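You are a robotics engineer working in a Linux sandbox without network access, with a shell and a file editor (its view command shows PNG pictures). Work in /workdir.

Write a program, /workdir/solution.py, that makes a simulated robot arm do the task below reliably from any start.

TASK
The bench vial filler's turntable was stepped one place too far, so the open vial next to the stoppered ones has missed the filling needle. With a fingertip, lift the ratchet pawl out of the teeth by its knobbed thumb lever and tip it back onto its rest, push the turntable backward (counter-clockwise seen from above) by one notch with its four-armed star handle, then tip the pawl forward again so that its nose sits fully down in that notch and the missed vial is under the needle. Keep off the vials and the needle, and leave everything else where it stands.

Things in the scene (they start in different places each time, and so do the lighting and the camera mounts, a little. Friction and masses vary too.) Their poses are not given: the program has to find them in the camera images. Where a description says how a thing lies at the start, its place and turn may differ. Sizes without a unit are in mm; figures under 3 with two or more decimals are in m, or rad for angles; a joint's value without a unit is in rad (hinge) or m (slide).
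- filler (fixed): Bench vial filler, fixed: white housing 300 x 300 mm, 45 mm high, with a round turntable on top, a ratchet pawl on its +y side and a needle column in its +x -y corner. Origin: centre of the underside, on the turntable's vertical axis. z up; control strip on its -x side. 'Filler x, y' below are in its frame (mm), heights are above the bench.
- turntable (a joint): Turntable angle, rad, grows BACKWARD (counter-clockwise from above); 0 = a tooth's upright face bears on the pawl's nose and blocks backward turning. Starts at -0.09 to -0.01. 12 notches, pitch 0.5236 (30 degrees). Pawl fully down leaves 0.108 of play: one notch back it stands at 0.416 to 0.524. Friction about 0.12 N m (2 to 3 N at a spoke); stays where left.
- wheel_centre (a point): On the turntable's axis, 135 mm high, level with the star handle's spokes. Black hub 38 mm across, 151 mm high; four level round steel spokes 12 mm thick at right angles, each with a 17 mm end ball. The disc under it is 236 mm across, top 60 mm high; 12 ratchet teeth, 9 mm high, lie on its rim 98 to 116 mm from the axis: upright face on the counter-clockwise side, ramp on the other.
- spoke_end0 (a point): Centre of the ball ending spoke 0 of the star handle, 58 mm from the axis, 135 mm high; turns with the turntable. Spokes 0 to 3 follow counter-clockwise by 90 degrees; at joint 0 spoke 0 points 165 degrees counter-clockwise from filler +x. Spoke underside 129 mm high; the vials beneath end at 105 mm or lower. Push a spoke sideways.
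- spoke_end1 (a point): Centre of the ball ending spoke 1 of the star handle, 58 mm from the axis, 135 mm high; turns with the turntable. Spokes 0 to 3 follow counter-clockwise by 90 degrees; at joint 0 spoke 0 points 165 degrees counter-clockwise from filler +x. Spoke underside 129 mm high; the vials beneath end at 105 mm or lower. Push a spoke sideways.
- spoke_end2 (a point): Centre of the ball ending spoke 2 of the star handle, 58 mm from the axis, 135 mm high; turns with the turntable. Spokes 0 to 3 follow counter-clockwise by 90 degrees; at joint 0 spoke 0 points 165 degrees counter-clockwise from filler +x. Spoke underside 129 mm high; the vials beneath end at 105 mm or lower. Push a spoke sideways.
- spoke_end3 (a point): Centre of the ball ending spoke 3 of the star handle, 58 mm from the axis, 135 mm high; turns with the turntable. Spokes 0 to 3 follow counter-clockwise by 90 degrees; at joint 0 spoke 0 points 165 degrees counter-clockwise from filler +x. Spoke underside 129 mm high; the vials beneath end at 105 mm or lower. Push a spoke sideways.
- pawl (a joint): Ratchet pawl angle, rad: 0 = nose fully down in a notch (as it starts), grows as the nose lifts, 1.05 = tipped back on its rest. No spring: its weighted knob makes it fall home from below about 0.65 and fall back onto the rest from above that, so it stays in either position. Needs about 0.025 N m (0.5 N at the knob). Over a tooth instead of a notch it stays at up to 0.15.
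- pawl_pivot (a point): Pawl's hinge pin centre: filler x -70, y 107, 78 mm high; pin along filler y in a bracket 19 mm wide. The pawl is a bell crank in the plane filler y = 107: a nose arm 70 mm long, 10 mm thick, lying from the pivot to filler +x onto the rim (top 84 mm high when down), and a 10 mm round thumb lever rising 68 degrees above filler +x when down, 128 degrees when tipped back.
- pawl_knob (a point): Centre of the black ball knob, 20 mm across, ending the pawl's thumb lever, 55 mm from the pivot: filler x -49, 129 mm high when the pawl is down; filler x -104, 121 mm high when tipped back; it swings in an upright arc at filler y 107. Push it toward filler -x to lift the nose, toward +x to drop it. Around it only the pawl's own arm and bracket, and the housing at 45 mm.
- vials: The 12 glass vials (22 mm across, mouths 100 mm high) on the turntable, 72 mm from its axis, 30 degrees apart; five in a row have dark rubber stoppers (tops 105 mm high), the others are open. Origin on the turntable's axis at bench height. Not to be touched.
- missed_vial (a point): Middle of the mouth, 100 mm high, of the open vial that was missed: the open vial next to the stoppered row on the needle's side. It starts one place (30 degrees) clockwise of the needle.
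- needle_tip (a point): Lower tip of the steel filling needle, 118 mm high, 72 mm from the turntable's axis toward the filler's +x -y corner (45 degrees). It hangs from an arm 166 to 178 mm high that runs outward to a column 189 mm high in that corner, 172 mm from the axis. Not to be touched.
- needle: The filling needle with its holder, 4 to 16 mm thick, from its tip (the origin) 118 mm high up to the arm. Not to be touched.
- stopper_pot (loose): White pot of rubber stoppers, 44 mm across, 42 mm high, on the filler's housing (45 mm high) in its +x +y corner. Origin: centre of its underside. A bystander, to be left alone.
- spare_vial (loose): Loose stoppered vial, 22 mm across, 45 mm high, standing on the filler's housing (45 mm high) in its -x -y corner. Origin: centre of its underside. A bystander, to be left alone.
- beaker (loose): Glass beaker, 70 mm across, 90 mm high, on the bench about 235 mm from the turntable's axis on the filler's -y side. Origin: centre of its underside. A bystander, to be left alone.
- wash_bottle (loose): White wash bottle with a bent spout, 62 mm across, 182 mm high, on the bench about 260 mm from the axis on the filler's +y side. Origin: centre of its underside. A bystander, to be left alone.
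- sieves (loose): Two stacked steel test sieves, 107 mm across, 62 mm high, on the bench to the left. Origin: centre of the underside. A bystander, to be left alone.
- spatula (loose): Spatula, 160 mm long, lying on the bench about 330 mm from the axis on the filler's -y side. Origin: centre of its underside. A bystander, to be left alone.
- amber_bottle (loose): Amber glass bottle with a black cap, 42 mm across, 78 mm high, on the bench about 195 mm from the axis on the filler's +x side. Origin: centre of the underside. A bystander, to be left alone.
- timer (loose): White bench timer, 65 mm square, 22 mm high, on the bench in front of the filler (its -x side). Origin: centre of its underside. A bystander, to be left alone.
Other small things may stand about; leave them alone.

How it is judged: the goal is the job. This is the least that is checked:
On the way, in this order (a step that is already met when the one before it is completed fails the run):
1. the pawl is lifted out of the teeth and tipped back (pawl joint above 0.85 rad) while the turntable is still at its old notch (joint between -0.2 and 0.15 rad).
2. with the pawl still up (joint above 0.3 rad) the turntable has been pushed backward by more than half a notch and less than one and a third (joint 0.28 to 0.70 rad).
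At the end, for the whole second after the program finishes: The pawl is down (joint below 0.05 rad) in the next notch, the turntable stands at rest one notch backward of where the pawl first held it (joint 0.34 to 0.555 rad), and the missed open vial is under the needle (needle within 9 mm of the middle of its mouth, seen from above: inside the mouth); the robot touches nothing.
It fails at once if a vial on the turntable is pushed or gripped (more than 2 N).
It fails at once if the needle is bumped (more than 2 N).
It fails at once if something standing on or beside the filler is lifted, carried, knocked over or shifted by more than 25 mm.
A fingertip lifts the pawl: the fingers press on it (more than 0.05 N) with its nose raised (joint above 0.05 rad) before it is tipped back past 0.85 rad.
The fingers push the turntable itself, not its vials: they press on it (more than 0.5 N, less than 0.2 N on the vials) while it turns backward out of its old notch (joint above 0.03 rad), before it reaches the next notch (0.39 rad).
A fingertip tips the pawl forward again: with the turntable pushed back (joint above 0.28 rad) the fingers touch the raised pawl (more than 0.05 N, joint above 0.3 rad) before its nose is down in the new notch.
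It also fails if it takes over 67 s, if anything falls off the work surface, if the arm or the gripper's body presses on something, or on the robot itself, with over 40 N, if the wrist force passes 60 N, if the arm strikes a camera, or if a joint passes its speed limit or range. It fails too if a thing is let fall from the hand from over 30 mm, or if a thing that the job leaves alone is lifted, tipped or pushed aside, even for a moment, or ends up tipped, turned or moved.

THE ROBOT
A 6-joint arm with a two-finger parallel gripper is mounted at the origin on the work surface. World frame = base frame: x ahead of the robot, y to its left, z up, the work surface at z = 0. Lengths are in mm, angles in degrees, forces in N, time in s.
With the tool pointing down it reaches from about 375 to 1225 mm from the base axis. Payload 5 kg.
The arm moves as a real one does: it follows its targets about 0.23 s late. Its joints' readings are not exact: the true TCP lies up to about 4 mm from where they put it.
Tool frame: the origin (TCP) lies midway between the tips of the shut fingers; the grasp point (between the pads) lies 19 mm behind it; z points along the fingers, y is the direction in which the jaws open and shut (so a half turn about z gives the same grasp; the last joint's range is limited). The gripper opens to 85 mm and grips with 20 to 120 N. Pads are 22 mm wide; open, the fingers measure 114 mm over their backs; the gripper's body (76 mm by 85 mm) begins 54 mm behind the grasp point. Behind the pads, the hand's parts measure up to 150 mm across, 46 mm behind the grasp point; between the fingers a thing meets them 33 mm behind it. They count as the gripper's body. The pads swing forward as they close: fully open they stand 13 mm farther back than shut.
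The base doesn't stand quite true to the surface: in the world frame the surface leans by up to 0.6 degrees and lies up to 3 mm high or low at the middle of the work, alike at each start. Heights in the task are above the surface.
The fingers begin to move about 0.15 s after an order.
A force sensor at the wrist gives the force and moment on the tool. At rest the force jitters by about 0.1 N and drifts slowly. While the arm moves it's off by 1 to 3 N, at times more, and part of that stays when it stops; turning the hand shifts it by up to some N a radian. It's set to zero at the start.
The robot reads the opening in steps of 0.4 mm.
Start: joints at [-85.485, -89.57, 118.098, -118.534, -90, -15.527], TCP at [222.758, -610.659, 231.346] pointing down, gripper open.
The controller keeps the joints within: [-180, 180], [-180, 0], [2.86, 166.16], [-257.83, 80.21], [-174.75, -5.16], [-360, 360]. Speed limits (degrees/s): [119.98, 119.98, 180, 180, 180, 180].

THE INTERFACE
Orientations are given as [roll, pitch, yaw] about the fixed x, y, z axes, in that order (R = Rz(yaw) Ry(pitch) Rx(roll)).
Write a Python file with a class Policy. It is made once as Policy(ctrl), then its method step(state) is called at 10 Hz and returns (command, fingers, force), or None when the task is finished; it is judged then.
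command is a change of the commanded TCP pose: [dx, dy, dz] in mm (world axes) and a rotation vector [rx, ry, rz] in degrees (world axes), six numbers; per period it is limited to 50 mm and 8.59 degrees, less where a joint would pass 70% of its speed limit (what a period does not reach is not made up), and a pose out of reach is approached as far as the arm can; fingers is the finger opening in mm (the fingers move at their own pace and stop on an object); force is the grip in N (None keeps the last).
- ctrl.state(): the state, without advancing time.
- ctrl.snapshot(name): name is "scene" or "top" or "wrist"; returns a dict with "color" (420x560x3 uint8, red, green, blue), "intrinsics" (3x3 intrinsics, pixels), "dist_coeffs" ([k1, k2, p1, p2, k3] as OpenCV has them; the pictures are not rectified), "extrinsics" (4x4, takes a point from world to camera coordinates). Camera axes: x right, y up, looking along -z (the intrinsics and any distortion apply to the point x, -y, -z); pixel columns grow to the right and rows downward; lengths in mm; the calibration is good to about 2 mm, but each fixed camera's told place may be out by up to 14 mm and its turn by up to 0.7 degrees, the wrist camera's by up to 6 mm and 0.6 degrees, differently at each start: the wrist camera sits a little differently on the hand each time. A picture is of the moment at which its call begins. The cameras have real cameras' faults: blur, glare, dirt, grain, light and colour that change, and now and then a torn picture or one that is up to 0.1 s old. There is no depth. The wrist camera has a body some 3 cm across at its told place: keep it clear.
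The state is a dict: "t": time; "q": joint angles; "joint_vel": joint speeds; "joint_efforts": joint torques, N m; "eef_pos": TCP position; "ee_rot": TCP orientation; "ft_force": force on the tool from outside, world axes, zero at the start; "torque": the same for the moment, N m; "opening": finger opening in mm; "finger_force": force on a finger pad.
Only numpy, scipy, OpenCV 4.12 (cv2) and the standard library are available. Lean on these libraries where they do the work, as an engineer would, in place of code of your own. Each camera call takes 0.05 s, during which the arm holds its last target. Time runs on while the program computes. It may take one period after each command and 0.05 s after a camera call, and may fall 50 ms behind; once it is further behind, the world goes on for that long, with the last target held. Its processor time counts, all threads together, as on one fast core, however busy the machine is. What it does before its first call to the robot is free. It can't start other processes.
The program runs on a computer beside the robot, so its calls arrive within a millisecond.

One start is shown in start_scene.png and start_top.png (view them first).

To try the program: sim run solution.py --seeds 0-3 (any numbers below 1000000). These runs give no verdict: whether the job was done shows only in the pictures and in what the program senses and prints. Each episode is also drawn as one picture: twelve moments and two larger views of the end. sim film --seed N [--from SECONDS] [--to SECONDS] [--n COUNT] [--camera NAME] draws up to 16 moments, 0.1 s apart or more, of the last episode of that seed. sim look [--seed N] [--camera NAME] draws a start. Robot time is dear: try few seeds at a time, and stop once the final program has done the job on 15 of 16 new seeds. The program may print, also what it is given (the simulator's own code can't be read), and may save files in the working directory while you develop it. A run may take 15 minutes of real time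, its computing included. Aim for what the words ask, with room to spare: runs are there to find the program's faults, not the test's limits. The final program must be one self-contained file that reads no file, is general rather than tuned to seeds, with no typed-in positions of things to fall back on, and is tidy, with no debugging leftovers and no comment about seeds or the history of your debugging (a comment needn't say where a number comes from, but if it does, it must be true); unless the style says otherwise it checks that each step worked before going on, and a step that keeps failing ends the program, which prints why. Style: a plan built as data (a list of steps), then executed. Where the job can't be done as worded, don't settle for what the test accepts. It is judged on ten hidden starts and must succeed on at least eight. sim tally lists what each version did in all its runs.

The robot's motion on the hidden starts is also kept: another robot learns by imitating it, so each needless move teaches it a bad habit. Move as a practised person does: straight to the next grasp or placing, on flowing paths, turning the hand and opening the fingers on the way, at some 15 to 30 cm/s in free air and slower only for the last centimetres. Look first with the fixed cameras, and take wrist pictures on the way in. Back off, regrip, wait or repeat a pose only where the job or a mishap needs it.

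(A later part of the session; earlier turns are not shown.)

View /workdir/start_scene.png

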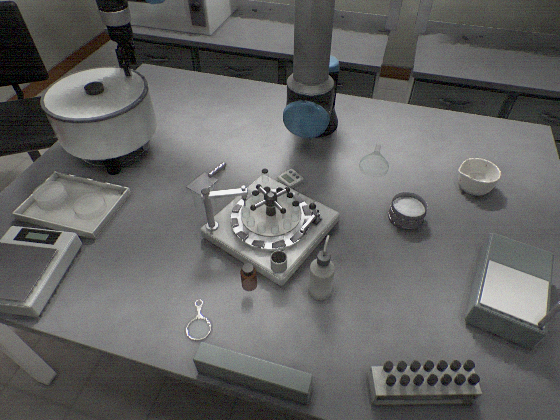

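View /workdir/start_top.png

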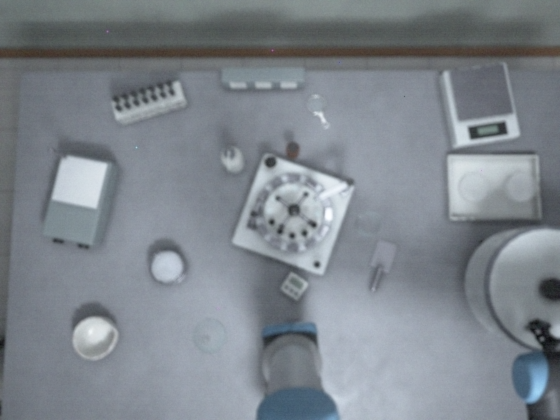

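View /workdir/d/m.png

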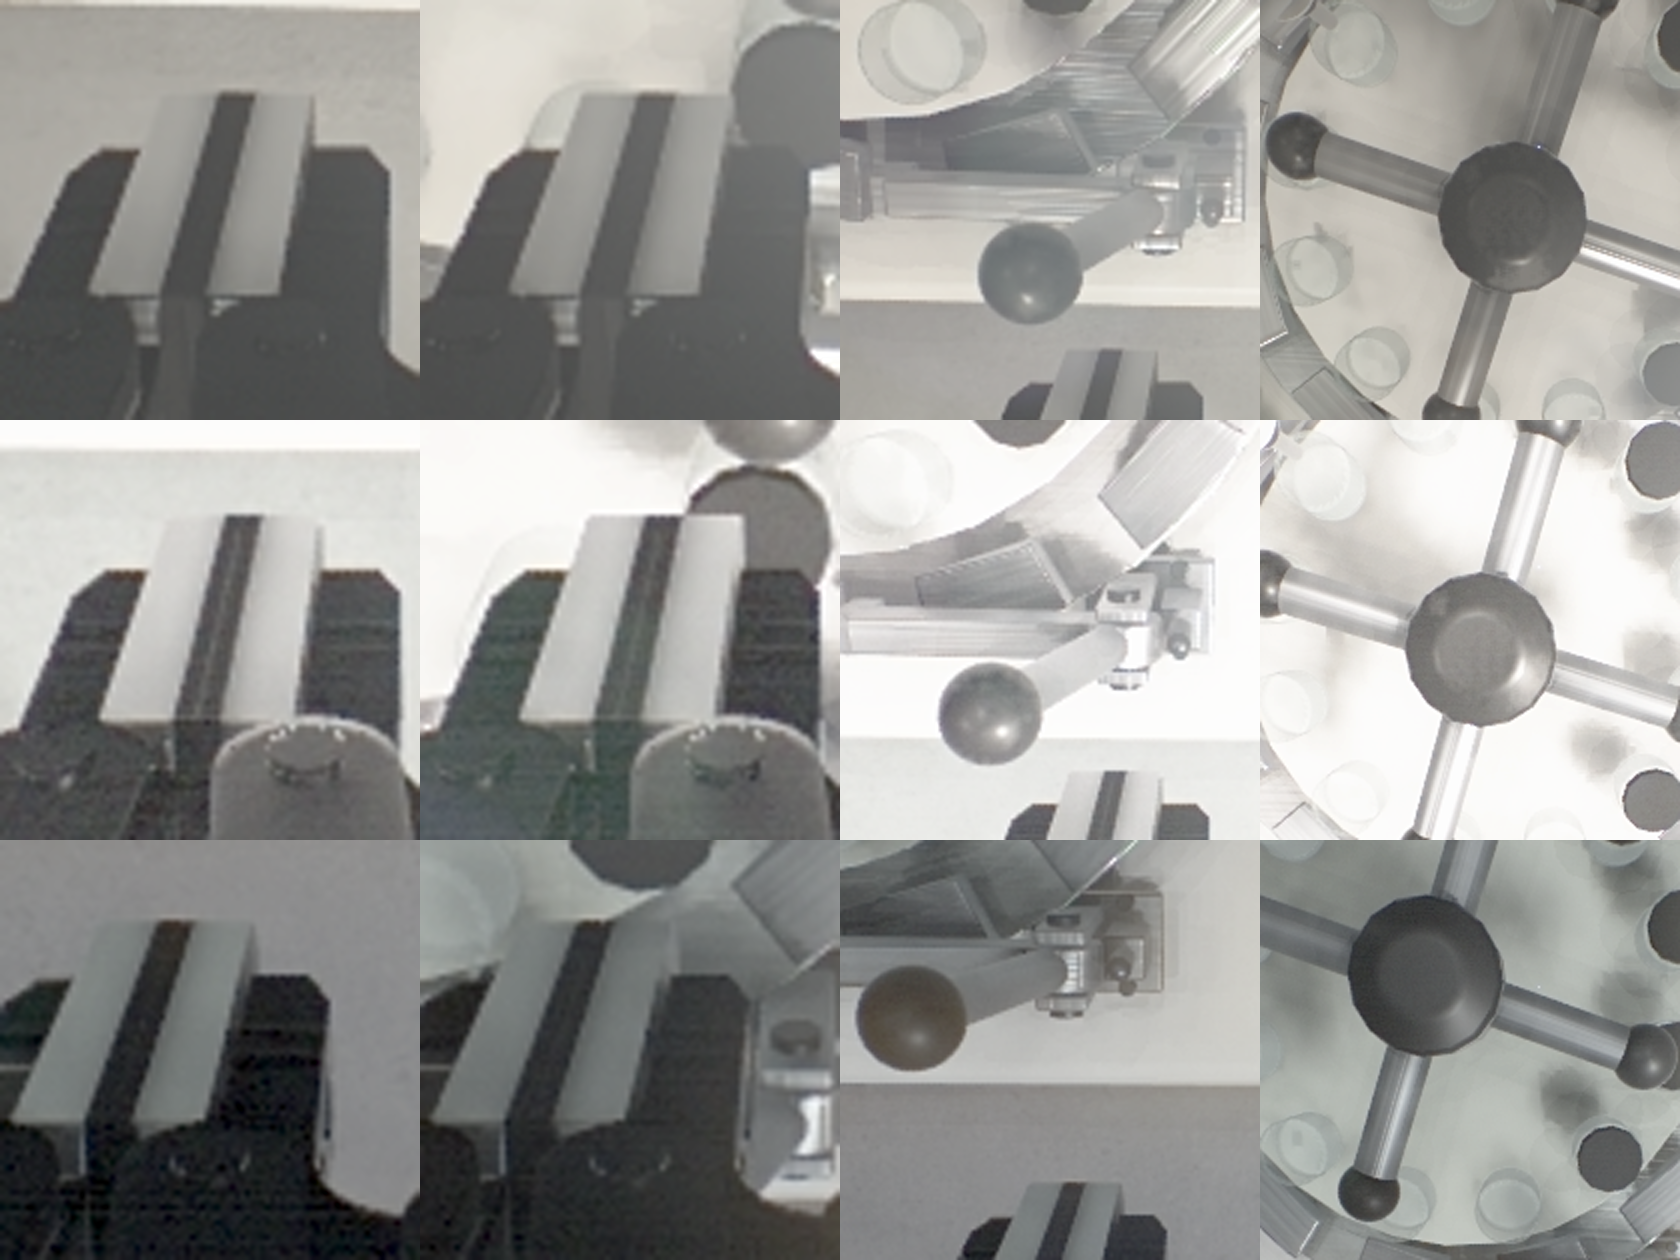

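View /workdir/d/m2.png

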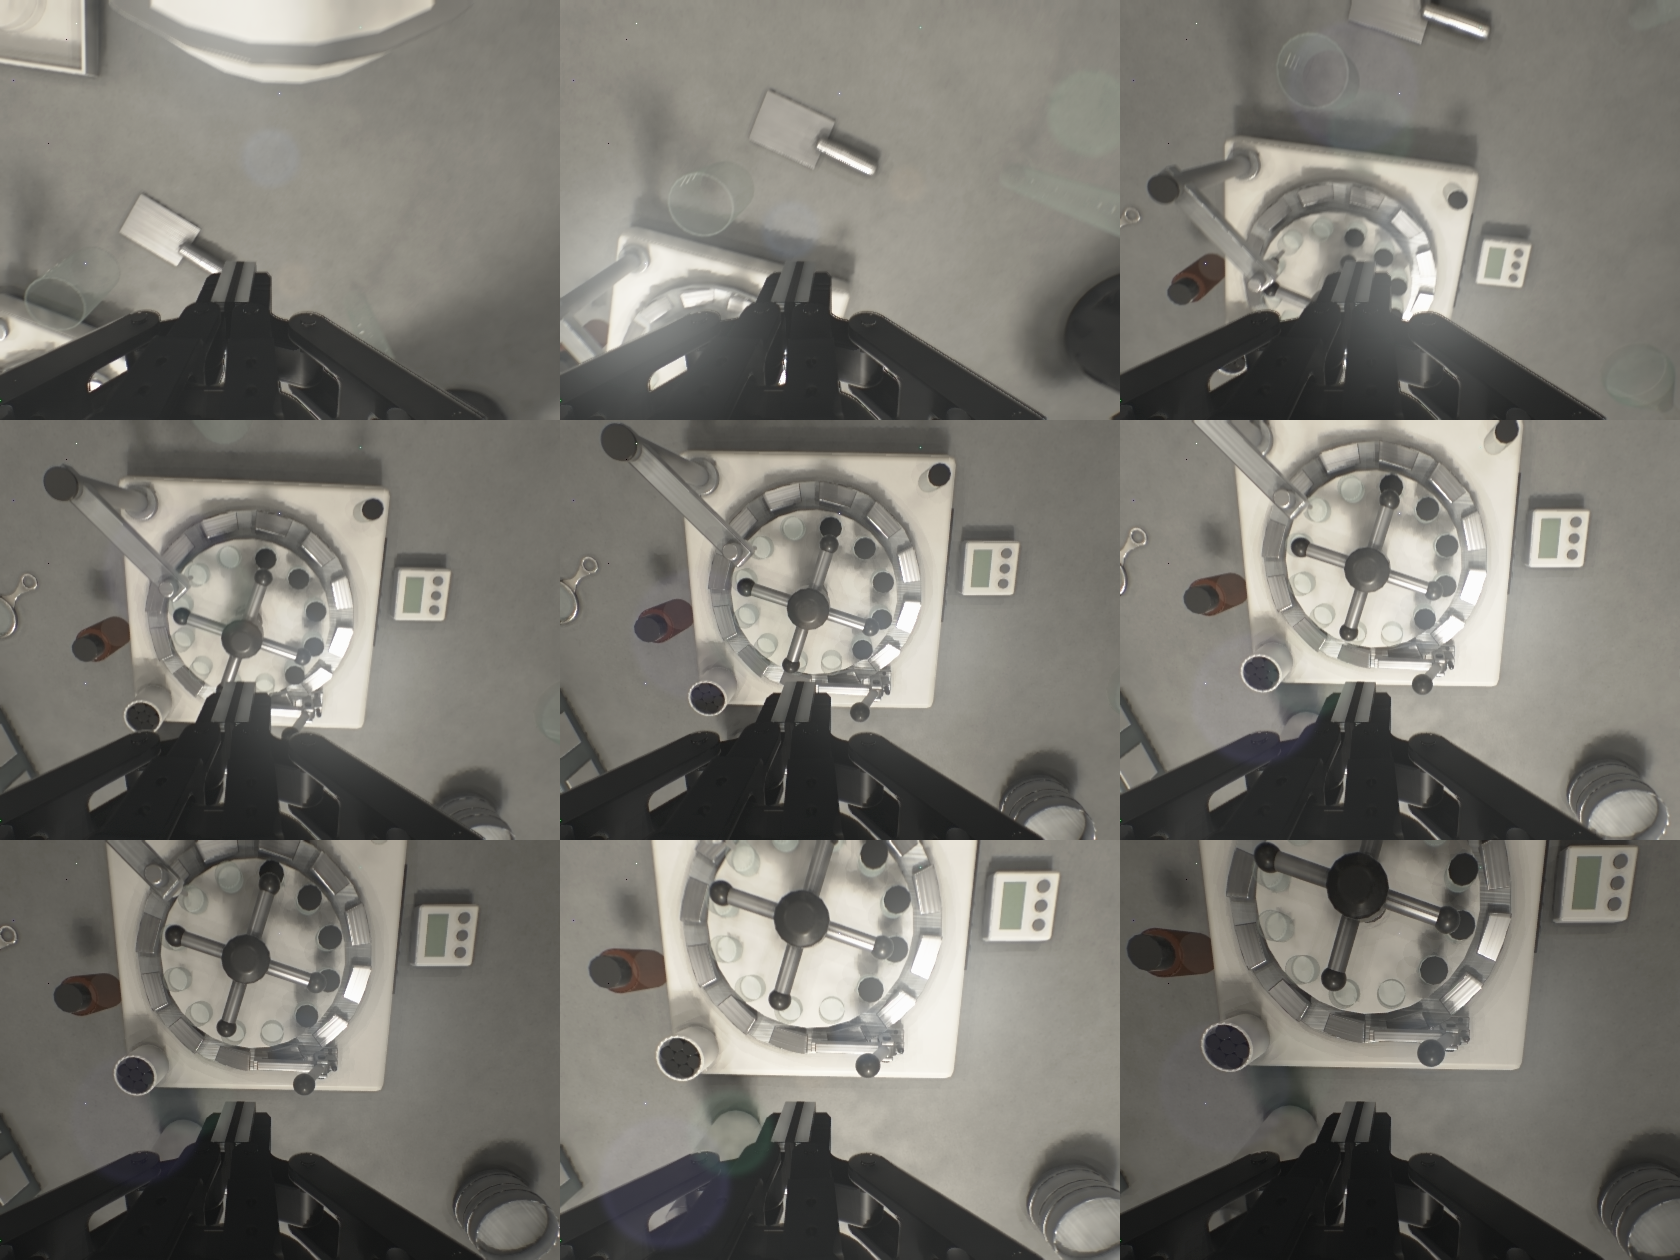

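```bash
cd /workdir; cat > vis.py <<'E'
import cv2
import numpy as np
from scipy.interpolate import BSpline
from scipy.optimize import least_squares
from scipy.spatial.transform import Rotation

cv2.setNumThreads(1)

# The filler, in its own frame (mm, rad).
HOUSING_HALF, HOUSING_TOP = 150.0, 45.0
HUB_RADIUS, HUB_SIDE = 19.0, (127.0, 145.0)
SPOKE_REACH, SPOKE_HEIGHT, BALL_RADIUS = 58.0, 135.0, 8.5
SPOKE_ANGLES = np.radians(165 + 90 * np.arange(4))
VIAL_CIRCLE, STOPPER_RADIUS, STOPPER_SIDE = 72.0, 10.0, (101.0, 105.0)
STOPPER_ANGLES = np.radians(135 + 30 * np.arange(5))
PIVOT = np.array([-70.0, 107.0, 78.0])
LEVER_LENGTH, LEVER_ANGLE, KNOB_RADIUS = 55.0, np.radians(68), 10.0
PAWL_REST = 1.05
START_TURN = -0.05

# A scene estimate is a vector: the filler's place and orientation, then its two joints.
X, Y, Z, ROLL, PITCH, YAW, TURN, PAWL = range(8)
TILT_CENTRE = np.array([0.0, 0.0, 125.0])


def to_world(scene, points):
    rot = Rotation.from_euler("xyz", scene[ROLL:YAW + 1]).as_matrix()
    return (np.asarray(points, float) - TILT_CENTRE) @ rot.T + TILT_CENTRE + scene[:3]


def to_filler(scene, points):
    rot = Rotation.from_euler("xyz", scene[ROLL:YAW + 1]).as_matrix()
    return (np.asarray(points, float) - TILT_CENTRE - scene[:3]) @ rot + TILT_CENTRE


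def on_circle(radius, angles, height):
    angles = np.asarray(angles, float)
    return np.stack([radius * np.cos(angles), radius * np.sin(angles), np.full_like(angles, height)], -1)


def knob_centre(pawl):
    return PIVOT + LEVER_LENGTH * np.array([np.cos(LEVER_ANGLE + pawl), 0, np.sin(LEVER_ANGLE + pawl)])


def unit(v):
    return v / np.linalg.norm(v, axis=-1, keepdims=True)


class Picture:
    """An undistorted log-brightness picture and the pinhole camera that took it."""

    def __init__(self, shot, shift=(0, 0, 0)):
        self.k = np.asarray(shot["intrinsics"], float)
        world_to_camera = np.diag([1.0, -1.0, -1.0]) @ np.asarray(shot["extrinsics"], float)[:3]
        self.rot = world_to_camera[:, :3]
        self.eye = -self.rot.T @ world_to_camera[:, 3] + shift
        grey = cv2.cvtColor(shot["color"], cv2.COLOR_RGB2GRAY)
        grey = cv2.undistort(grey, self.k, np.asarray(shot["dist_coeffs"], float))
        self.image = np.log(cv2.GaussianBlur(grey.astype(np.float32), (0, 0), 0.8) + 40)
        self.fingertip = None

    def project(self, points):
        h = (points - self.eye) @ (self.k @ self.rot).T
        return h[..., :2] / h[..., 2:]

    def sample(self, pixels):
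        return cv2.remap(self.image, pixels.astype(np.float32), None, cv2.INTER_LINEAR,
                         borderMode=cv2.BORDER_REPLICATE)

    def shows(self, pixels):
        """Which pixels lie inside the picture and clear of the hand."""
        inside = np.all((pixels > 6) & (pixels < np.array(self.image.shape[::-1]) - 7), axis=-1)
        if self.fingertip is None:
            return inside
        across, down = np.moveaxis(pixels - self.fingertip, -1, 0)
        return inside & (down < 46) & ((down < -4) | (across < -50) | (across > 38))

    def contrast(self, points, normals):
        """For each row of outline points, how well it runs from dark to light along the normals."""
        dark, light = self.project(points - normals), self.project(points + normals)
        step = np.tanh((self.sample(light) - self.sample(dark)) / 0.3)
        return np.mean(step * (self.shows(dark) & self.shows(light)), axis=-1)


class Outline:
    """Edge points of the filler as one camera sees them; normals point to the light side."""

    HOUSING, WHEEL, KNOB = range(3)

    def __init__(self, scene, eye):
        around = on_circle(1, np.linspace(0, 2 * np.pi, 24, endpoint=False), 0)
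        self.local_eye = eye = to_filler(scene, eye)
        parts = []

        def add_ball(part, centre, radius):
            ray = unit(centre - eye)
            side = unit(np.cross(ray, [0, 1, 0]))
            normals = around[:, :1] * side + around[:, 1:2] * np.cross(ray, side)
            parts.append((part, radius * normals, normals))

        def add_cylinder(centre, radius, heights):
            rim = radius * around
            rim[:, 2] = np.where(around @ (centre - eye) > 0, heights[1], heights[0])
            parts.append((self.WHEEL, rim, around))

        centres = self.centres(scene)
        for centre in centres[:4]:
            add_ball(self.WHEEL, centre, BALL_RADIUS)
        for centre in centres[4:9]:
            add_cylinder(centre, STOPPER_RADIUS, STOPPER_SIDE)
        add_cylinder(centres[9], HUB_RADIUS, HUB_SIDE)
        add_ball(self.KNOB, centres[10], KNOB_RADIUS)
        along = np.linspace(-130, 130, len(around))[:, None]
        for outward in on_circle(1, np.arange(4) * np.pi / 2, 0):
            edge = (HOUSING_HALF - 1) * outward + along * np.cross([0, 0, 1], outward) + [0, 0, HOUSING_TOP - 1]
            parts.append((self.HOUSING, edge, np.tile(-outward, (len(edge), 1))))
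        self.part = np.repeat([p[0] for p in parts], len(around))
        self.owner = np.repeat(np.arange(len(parts)), len(around))
        self.offsets = np.vstack([p[1] for p in parts])
        self.normals = Rotation.from_euler("z", scene[YAW]).apply(np.vstack([p[2] for p in parts]))

    @staticmethod
    def centres(scene):
        return np.vstack([on_circle(SPOKE_REACH, SPOKE_ANGLES + scene[TURN], SPOKE_HEIGHT),
                          on_circle(VIAL_CIRCLE, STOPPER_ANGLES + scene[TURN], 0),
                          np.zeros(3), knob_centre(scene[PAWL]), np.zeros((4, 3))])

    def points(self, scene):
        return to_world(scene, self.centres(scene)[self.owner] + self.offsets)


def search_place(picture, scene, reach):
    """The scene, slid over the bench by up to `reach` to where the wheel and the knob match best."""
    outline = Outline(scene, picture.eye)
    keep = (outline.part != Outline.HOUSING) & (np.arange(len(outline.part)) % 2 == 0)
    steps = np.arange(-reach, reach + 1, 2.5)
    shifts = np.stack(np.meshgrid(steps, steps, [0.0]), -1).reshape(-1, 1, 3)
    scores = picture.contrast(outline.points(scene)[keep] + shifts, 3.5 * outline.normals[keep])
    found = scene.copy()
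    found[:3] += shifts[np.argmax(scores), 0]
    return found


def search_joint(picture, scene, joint, values):
    """The scene with one joint set to whichever of the values matches best."""
    outline = Outline(scene, picture.eye)
    keep = outline.part == (Outline.WHEEL if joint == TURN else Outline.KNOB)
    trials = np.tile(scene, (len(values), 1))
    trials[:, joint] = values
    points = np.array([outline.points(trial)[keep] for trial in trials])
    return trials[np.argmax(picture.contrast(points, 2.0 * outline.normals[keep]))]


def find_edges(picture, pixels, normals, reach):
    """The strongest dark-to-light edge near each pixel along its normal, and whether it is distinct."""
    steps = np.arange(-reach - 1, reach + 1.1, 0.5)
    profile = picture.sample(pixels[:, None] + steps[:, None] * normals[:, None])
    slope = np.gradient(profile, 0.5, axis=1)
    best = 1 + np.argmax((slope * np.exp(-0.5 * (steps / reach) ** 2))[:, 1:-1], axis=1)
    before, peak, after = (slope[np.arange(len(best)), best + i] for i in (-1, 0, 1))
    offset = steps[best] + 0.25 * np.clip((after - before) / np.maximum(2 * peak - before - after, 1e-6), -2, 2)
    return pixels + offset[:, None] * normals, peak > 0.025


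def fit_outline(picture, scene, prior, spread):
    """Refine the scene on the picture's edges; also returns the matched edge points of each part."""
    for reach in (7, 4, 2.5):
        outline = Outline(scene, picture.eye)
        points = outline.points(scene)
        pixels = picture.project(points)
        normals = unit(picture.project(points + outline.normals) - pixels)
        edges, distinct = find_edges(picture, pixels, normals, reach)
        use = distinct & picture.shows(pixels)

        def misses(trial):
            return np.sum((picture.project(outline.points(trial)) - edges) * normals, axis=1)

        def residuals(trial):
            miss = misses(trial)[use] / (reach / 4)
            return np.r_[np.sign(miss) * np.sqrt(np.log1p(miss ** 2)), (trial - prior) / spread]

        scene = least_squares(residuals, scene, x_scale=[1, 1, 1, .01, .01, .01, .01, .02], max_nfev=6).x
    matched = use & (np.abs(misses(scene)) < 1.2)
    fit_outline.dbg=(outline,edges,use,matched,misses(scene))
    return scene, np.bincount(outline.part[matched], minlength=3)
E
cat > t1.py <<'E'
from vis import *
import pickle,glob,time
np.set_printoptions(precision=3,suppress=True,linewidth=200)
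ims=[];M=[]
for i,f in enumerate(sorted(glob.glob('d/p1_*'))):
    pose,log,shots=pickle.load(open(f,'rb'))
    sc0=np.array([pose[0],pose[1],0,0,0,pose[2],-.05,0]);print('coarse',sc0)
    for tag,st,sh in shots[5:]:
        t=time.process_time()
        p=Picture(sh);p.fingertip=np.array([238,260])
        sc=search_place(p,sc0,45);t1=time.process_time()
        sc,n=fit_outline(p,sc,sc0,np.array([50,50,10,.015,.015,.1,.1,.003]))
        print(tag,to_filler(sc0,st['eef_pos']).round(),sc,n,round(t1-t,3),round(time.process_time()-t1,3),np.abs(st['joint_vel']).max().round())
        o,e,use,m,ms=fit_outline.dbg
        if tag=='still':
            M.append(np.where(use,ms,np.nan))
            im=cv2.undistort(sh['color'],p.k,sh['dist_coeffs'])[...,::-1].copy()
            for q,u,mm in zip(p.project(o.points(sc)),use,m):
                cv2.circle(im,tuple((q*8).astype(int)),8,(0,255,0) if mm else (0,0,255) if u else (255,0,0),-1,shift=3)
            ims.append(im)
cv2.imwrite('d/m.png',np.vstack([np.hstack(ims[k:k+6:2]) for k in (0,6,13)]))
M=np.nanmedian(M,0).reshape(-1,24);np.set_printoptions(precision=1);print(M)
E
OPENBLAS_NUM_THREADS=1 python3 t1.py
```

View /workdir/d/m.png

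```text
coarse [610.     12.      0.      0.      0.     -0.297  -0.05    0.   ]
move [ -50. -131.  299.] [589.146  -8.441  -3.758   0.003  -0.019  -0.311  -0.022   0.   ] [28 44  0] 0.117 0.045 46.0
move [-26. -25. 300.] [598.713  16.154  -2.799   0.006   0.008  -0.312   0.002   0.   ] [ 69 144   0] 0.04 0.044 20.0
move [-20.   4. 299.] [598.173  16.022  -2.387   0.009   0.008  -0.312   0.001   0.001] [ 76 149  10] 0.036 0.042 6.0
move [-20.  39. 287.] [597.595  16.516  -3.014   0.008   0.009  -0.312   0.005   0.001] [ 55 139  11] 0.038 0.042 9.0
still [-20.  60. 280.] [597.174  16.235  -1.868   0.005   0.014  -0.313   0.009   0.001] [ 39 139  12] 0.034 0.042 0.0
move [-20.  64. 276.] [597.053  16.481  -2.479   0.004   0.012  -0.315   0.011   0.002] [ 53 138  12] 0.037 0.043 5.0
move [-20.  91. 247.] [596.618  16.045  -2.051   0.009   0.016  -0.314   0.003   0.002] [ 36 102  12] 0.037 0.043 9.0
still [-20. 107. 230.] [596.448  16.653  -0.917   0.001   0.017  -0.312   0.012   0.002] [36 91 19] 0.038 0.042 0.0
move [-20. 107. 226.] [596.428  16.728  -1.254   0.001   0.016  -0.312   0.014   0.002] [36 93 16] 0.038 0.042 5.0
move [-20. 107. 197.] [596.701  17.581  -3.049  -0.003   0.007  -0.314   0.029   0.004] [48 61 24] 0.037 0.042 9.0
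still [-20. 107. 180.] [596.881  17.757  -2.848  -0.007   0.006  -0.314   0.033   0.005] [49 56 24] 0.037 0.043 0.0
move [-24. 107. 180.] [596.8    17.875  -2.922  -0.008   0.006  -0.314   0.035   0.003] [47 50 24] 0.037 0.043 4.0
move [-59. 107. 177.] [595.485  15.777   1.867  -0.008  -0.005  -0.32    0.014  -0.002] [36 67 18] 0.038 0.042 8.0
still [-80. 107. 175.] [596.243  15.575   1.064  -0.009   0.001  -0.317   0.015  -0.002] [36 73 22] 0.038 0.043 0.0
move [-74. 104. 175.] [597.126  15.91    1.379  -0.014   0.004  -0.314   0.021   0.   ] [35 69 20] 0.038 0.044 5.0
move [-28.  77. 178.] [597.597  13.89   -0.473   0.01    0.02   -0.308  -0.006   0.002] [29 77  4] 0.038 0.043 9.0
still [ -0.  60. 180.] [596.756  14.573   0.845   0.006  -0.005  -0.318  -0.003   0.001] [30 88  3] 0.037 0.044 0.0
move [ -4.  57. 180.] [596.943  14.147  -0.631   0.014   0.017  -0.308  -0.013   0.001] [31 99  3] 0.054 0.044 5.0
move [-33.  34. 180.] [597.405  13.335   0.539   0.044   0.021  -0.294  -0.016   0.   ] [ 21 135   0] 0.04 0.043 10.0
still [-50.  20. 180.] [598.183  13.172   0.767   0.039   0.022  -0.293  -0.017   0.   ] [ 18 122   0] 0.054 0.044 0.0
coarse [594.    -24.      0.      0.      0.     -0.454  -0.05    0.   ]
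move [ -29. -127.  299.] [595.048 -22.203   1.939  -0.031   0.009  -0.457  -0.009   0.   ] [46 60  0] 0.111 0.043 48.0
move [-22. -24. 300.] [593.196 -19.114   0.314   0.008  -0.002  -0.46    0.02    0.   ] [ 67 143   0] 0.037 0.044 21.0
move [-20.   4. 299.] [592.984 -19.126   0.597   0.009  -0.001  -0.461   0.021   0.001] [ 77 140  10] 0.036 0.045 6.0
move [-20.  39. 287.] [592.311 -18.766  -0.251   0.01   -0.001  -0.46    0.023   0.001] [ 53 138  10] 0.037 0.044 9.0
still [-20.  60. 280.] [591.845 -19.046   0.55    0.008   0.001  -0.462   0.026   0.001] [ 63 135  10] 0.037 0.044 0.0
move [-20.  64. 276.] [591.788 -18.991   0.128   0.008   0.001  -0.461   0.024   0.001] [ 64 136   9] 0.057 0.043 5.0
move [-20.  91. 247.] [591.093 -19.584  -0.174   0.014   0.002  -0.46    0.014   0.001] [54 96  8] 0.036 0.042 9.0
still [-20. 107. 230.] [590.59  -19.046   1.785   0.009   0.006  -0.463   0.024   0.002] [31 87 13] 0.036 0.042 0.0
move [-20. 107. 226.] [590.731 -18.608   0.874   0.006   0.002  -0.463   0.031   0.002] [42 83 15] 0.037 0.043 5.0
move [-20. 107. 197.] [590.67  -18.55    1.209   0.003   0.004  -0.462   0.033   0.002] [29 72 12] 0.037 0.042 9.0
still [-20. 107. 180.] [590.531 -19.458  -0.586   0.01   -0.001  -0.462  -0.016   0.002] [49 44  5] 0.037 0.043 0.0
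move [-24. 107. 180.] [590.204 -19.45   -0.374   0.011  -0.001  -0.463  -0.018   0.001] [47 43  6] 0.037 0.042 4.0
move [-59. 107. 177.] [588.7   -19.468   6.329  -0.005  -0.016  -0.468   0.018  -0.001] [35 73  9] 0.039 0.042 8.0
still [-80. 107. 175.] [590.068 -19.154   4.25   -0.006  -0.003  -0.463   0.03   -0.001] [34 69 10] 0.038 0.042 0.0
move [-74. 104. 175.] [590.408 -19.26    4.425  -0.008  -0.006  -0.462   0.032  -0.   ] [34 77  5] 0.037 0.042 6.0
move [-28.  77. 178.] [590.759 -20.617   2.241   0.011   0.008  -0.457   0.015   0.001] [30 80  4] 0.036 0.043 10.0
still [ -0.  60. 180.] [590.533 -19.696   1.716   0.008   0.004  -0.459   0.018   0.001] [ 30 104   0] 0.038 0.044 0.0
move [ -4.  57. 180.] [590.419 -19.978   1.86    0.011   0.005  -0.46    0.017   0.001] [ 31 105   0] 0.038 0.042 5.0
move [-33.  34. 180.] [590.505 -20.976   3.105   0.035   0.006  -0.448   0.006   0.   ] [ 21 130   0] 0.037 0.042 10.0
still [-50.  20. 180.] [591.543 -20.476   2.449  -0.005  -0.003  -0.455   0.009   0.   ] [ 28 107   0] 0.037 0.042 0.0
coarse [634.    104.      0.      0.      0.      0.367  -0.05    0.   ]
move [-133.  -97.  299.] [651.444  88.96    1.884   0.001   0.001   0.36   -0.013   0.   ] [ 52 113   0] 0.069 0.042 34.0
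move [-42. -19. 300.] [650.116  90.268  -0.601   0.01   -0.002   0.363  -0.02    0.   ] [ 78 132   0] 0.034 0.043 14.0
move [-21.   4. 299.] [649.639  90.085  -0.796   0.012  -0.002   0.361  -0.018  -0.   ] [ 76 138   5] 0.036 0.043 5.0
move [-20.  39. 287.] [649.191  89.868  -0.825   0.01   -0.002   0.36   -0.017   0.001] [ 62 139  12] 0.035 0.043 8.0
still [-20.  60. 280.] [648.971  89.454  -0.054   0.011   0.001   0.36   -0.013   0.001] [ 59 127  13] 0.035 0.044 0.0
move [-20.  63. 276.] [648.987  89.303  -0.429   0.013  -0.      0.362  -0.019   0.001] [ 59 122  10] 0.076 0.044 5.0
move [-20.  91. 247.] [648.217  89.922  -0.791   0.007  -0.001   0.361  -0.01    0.002] [55 85 20] 0.034 0.043 9.0
still [-20. 107. 230.] [648.083  90.587  -1.297   0.004  -0.001   0.363   0.009   0.002] [50 52 24] 0.036 0.043 0.0
move [-20. 107. 226.] [647.991  90.557  -1.593   0.004  -0.002   0.363   0.01    0.002] [50 53 24] 0.037 0.043 5.0
move [-20. 107. 197.] [647.984  90.703  -1.332  -0.     -0.002   0.364   0.011   0.003] [46 40 24] 0.036 0.043 9.0
still [-20. 107. 180.] [648.006  90.57   -0.646  -0.003  -0.003   0.365   0.011   0.003] [44 44 24] 0.038 0.042 0.0
move [-24. 107. 180.] [648.169  90.453  -0.254  -0.004  -0.001   0.365   0.01    0.003] [42 42 24] 0.036 0.043 5.0
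move [-59. 107. 177.] [647.806  88.825   3.129  -0.005  -0.008   0.359  -0.005  -0.002] [36 50 21] 0.036 0.055 9.0
still [-80. 107. 175.] [648.753  89.072   2.523  -0.004   0.001   0.362  -0.005  -0.002] [35 54 24] 0.037 0.042 0.0
move [-74. 104. 175.] [649.114  89.342   2.234  -0.004   0.      0.364  -0.004   0.   ] [37 55 24] 0.037 0.043 7.0
move [-28.  76. 179.] [649.215  88.851   1.052   0.005   0.003   0.364  -0.012   0.002] [26 82  5] 0.037 0.043 13.0
still [ -0.  60. 180.] [649.438  87.426   1.702   0.013   0.009   0.365  -0.04    0.001] [29 86  6] 0.038 0.043 0.0
move [ -4.  57. 180.] [649.242  87.588   2.166   0.014   0.011   0.36   -0.029   0.001] [22 79  8] 0.037 0.044 4.0
move [-33.  34. 180.] [649.541  87.182   1.767   0.014   0.003   0.368  -0.036   0.   ] [ 24 101   0] 0.037 0.042 9.0
still [-50.  20. 180.] [648.823  88.325   3.986   0.006  -0.018   0.364  -0.016   0.   ] [ 21 138   0] 0.056 0.043 0.0
[[ 2.5  3.2  2.8  2.8  3.2  3.4  2.6  2.   2.9  3.4  3.3  2.2  2.8  1.9  0.6 -0.6 -2.4 -2.7 -3.3 -3.5 -3.4 -2.8  1.3  1.7]
 [ 3.7  3.5  3.3  3.5  2.7  3.3  2.7  1.7  1.4 -0.3 -1.1 -1.7 -2.7 -2.8 -3.2 -2.8  0.2  3.2  3.6  3.8  1.8  2.1  3.7  3.7]
 [ 0.2 -0.7 -1.9 -2.6 -3.1 -3.1 -3.2 -2.7 -2.2 -1.5 -2.8 -2.7  nan  nan  2.  -0.1  3.1  3.8  3.9  3.4  3.1  2.7  2.1  1.2]
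 [-3.4 -3.1 -2.4 -1.9 -2.3  2.3  2.4  3.   1.8  0.3  3.7  3.7  3.5  4.   4.   3.6  3.   2.1  1.   0.2 -0.8 -1.4 -2.7 -3.5]
 [-0.1  0.  -0.3 -0.  -0.4 -0.4 -0.5 -0.2 -0.4 -0.2 -0.5 -0.3 -0.3 -0.1  0.   0.2  0.   0.2  0.2  0.4  0.3  0.5  0.1  0.2]
 [ 0.5  0.8  0.3  0.5  0.2  0.5  0.   0.1 -0.2  0.1 -0.3 -0.1 -0.4 -0.4 -0.5 -0.2 -0.3  0.1  0.1  0.4  0.5  0.5  0.2  0.8]
 [ 0.2  0.3  0.3  0.5  0.3  0.5  0.4  0.4  0.1  0.3 -0.1  0.2 -0.1 -0.1 -0.2 -0.  -0.3  0.1 -0.3  0.  -0.1  0.  -0.1  0.1]
 [-0.3 -0.1 -0.1  0.  -0.1  0.5  0.3  0.6  0.7  0.8  0.4  0.5  0.2  0.2 -0.   0.1 -0.3 -0.2 -0.5 -0.3 -0.6 -0.3 -0.6 -0.2]
 [-0.8 -1.  -2.1 -3.2 -3.  -1.6  0.3  0.2  0.5  0.5  0.8  1.2  0.7  0.4  0.2  0.4  0.1  0.2  0.1 -0.1 -0.7 -0.7 -0.9 -0.6]
 [-0.   0.3  0.5 -0.2  0.4  0.   0.3 -0.5 -0.4 -0.3  0.8  1.6  1.3  1.1  1.   1.   1.4  0.8  0.9  1.1  0.8  0.3  1.1  0.3]
 [ 0.8  1.   1.5  1.6  2.   1.7  1.8  1.3  1.7  1.5  1.4  0.8  0.3 -0.1 -0.2 -0.5 -0.8 -0.8 -0.6 -0.4 -0.3 -0.2  0.   0.1]
 [ nan  nan  2.1 -0.5 -0.4 -0.5 -0.6 -0.5 -0.4 -0.4 -0.3 -0.3 -0.4 -0.3 -0.3 -0.2 -0.  -0.2 -0.1 -0.1 -0.2  0.   0.8  1.9]
 [ 2.   0.2  0.1  0.1  0.1  0.1  0.  -0.1  0.   0.  -0.   0.   0.  -0.  -0.1 -0.2 -0.2 -0.3 -0.2 -0.3 -0.2 -0.1 -0.1 -0.2]
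 [-0.1 -0.2 -0.2 -0.4 -0.3 -0.4 -0.5 -0.4 -0.3 -0.8 -0.9 -0.8 -1.  -1.  -1.  -1.5 -1.4 -1.1 -1.1 -1.1 -0.1 -0.2  0.5  nan]
 [ nan  nan  nan  nan  nan  nan  nan  nan  nan  nan  nan  nan  nan  nan  nan  nan  nan  nan  nan  nan  nan  nan  nan  nan]]
/workdir/t1.py:22: RuntimeWarning: All-NaN slice encountered
  M=np.nanmedian(M,0).reshape(-1,24);np.set_printoptions(precision=1);print(M)
```

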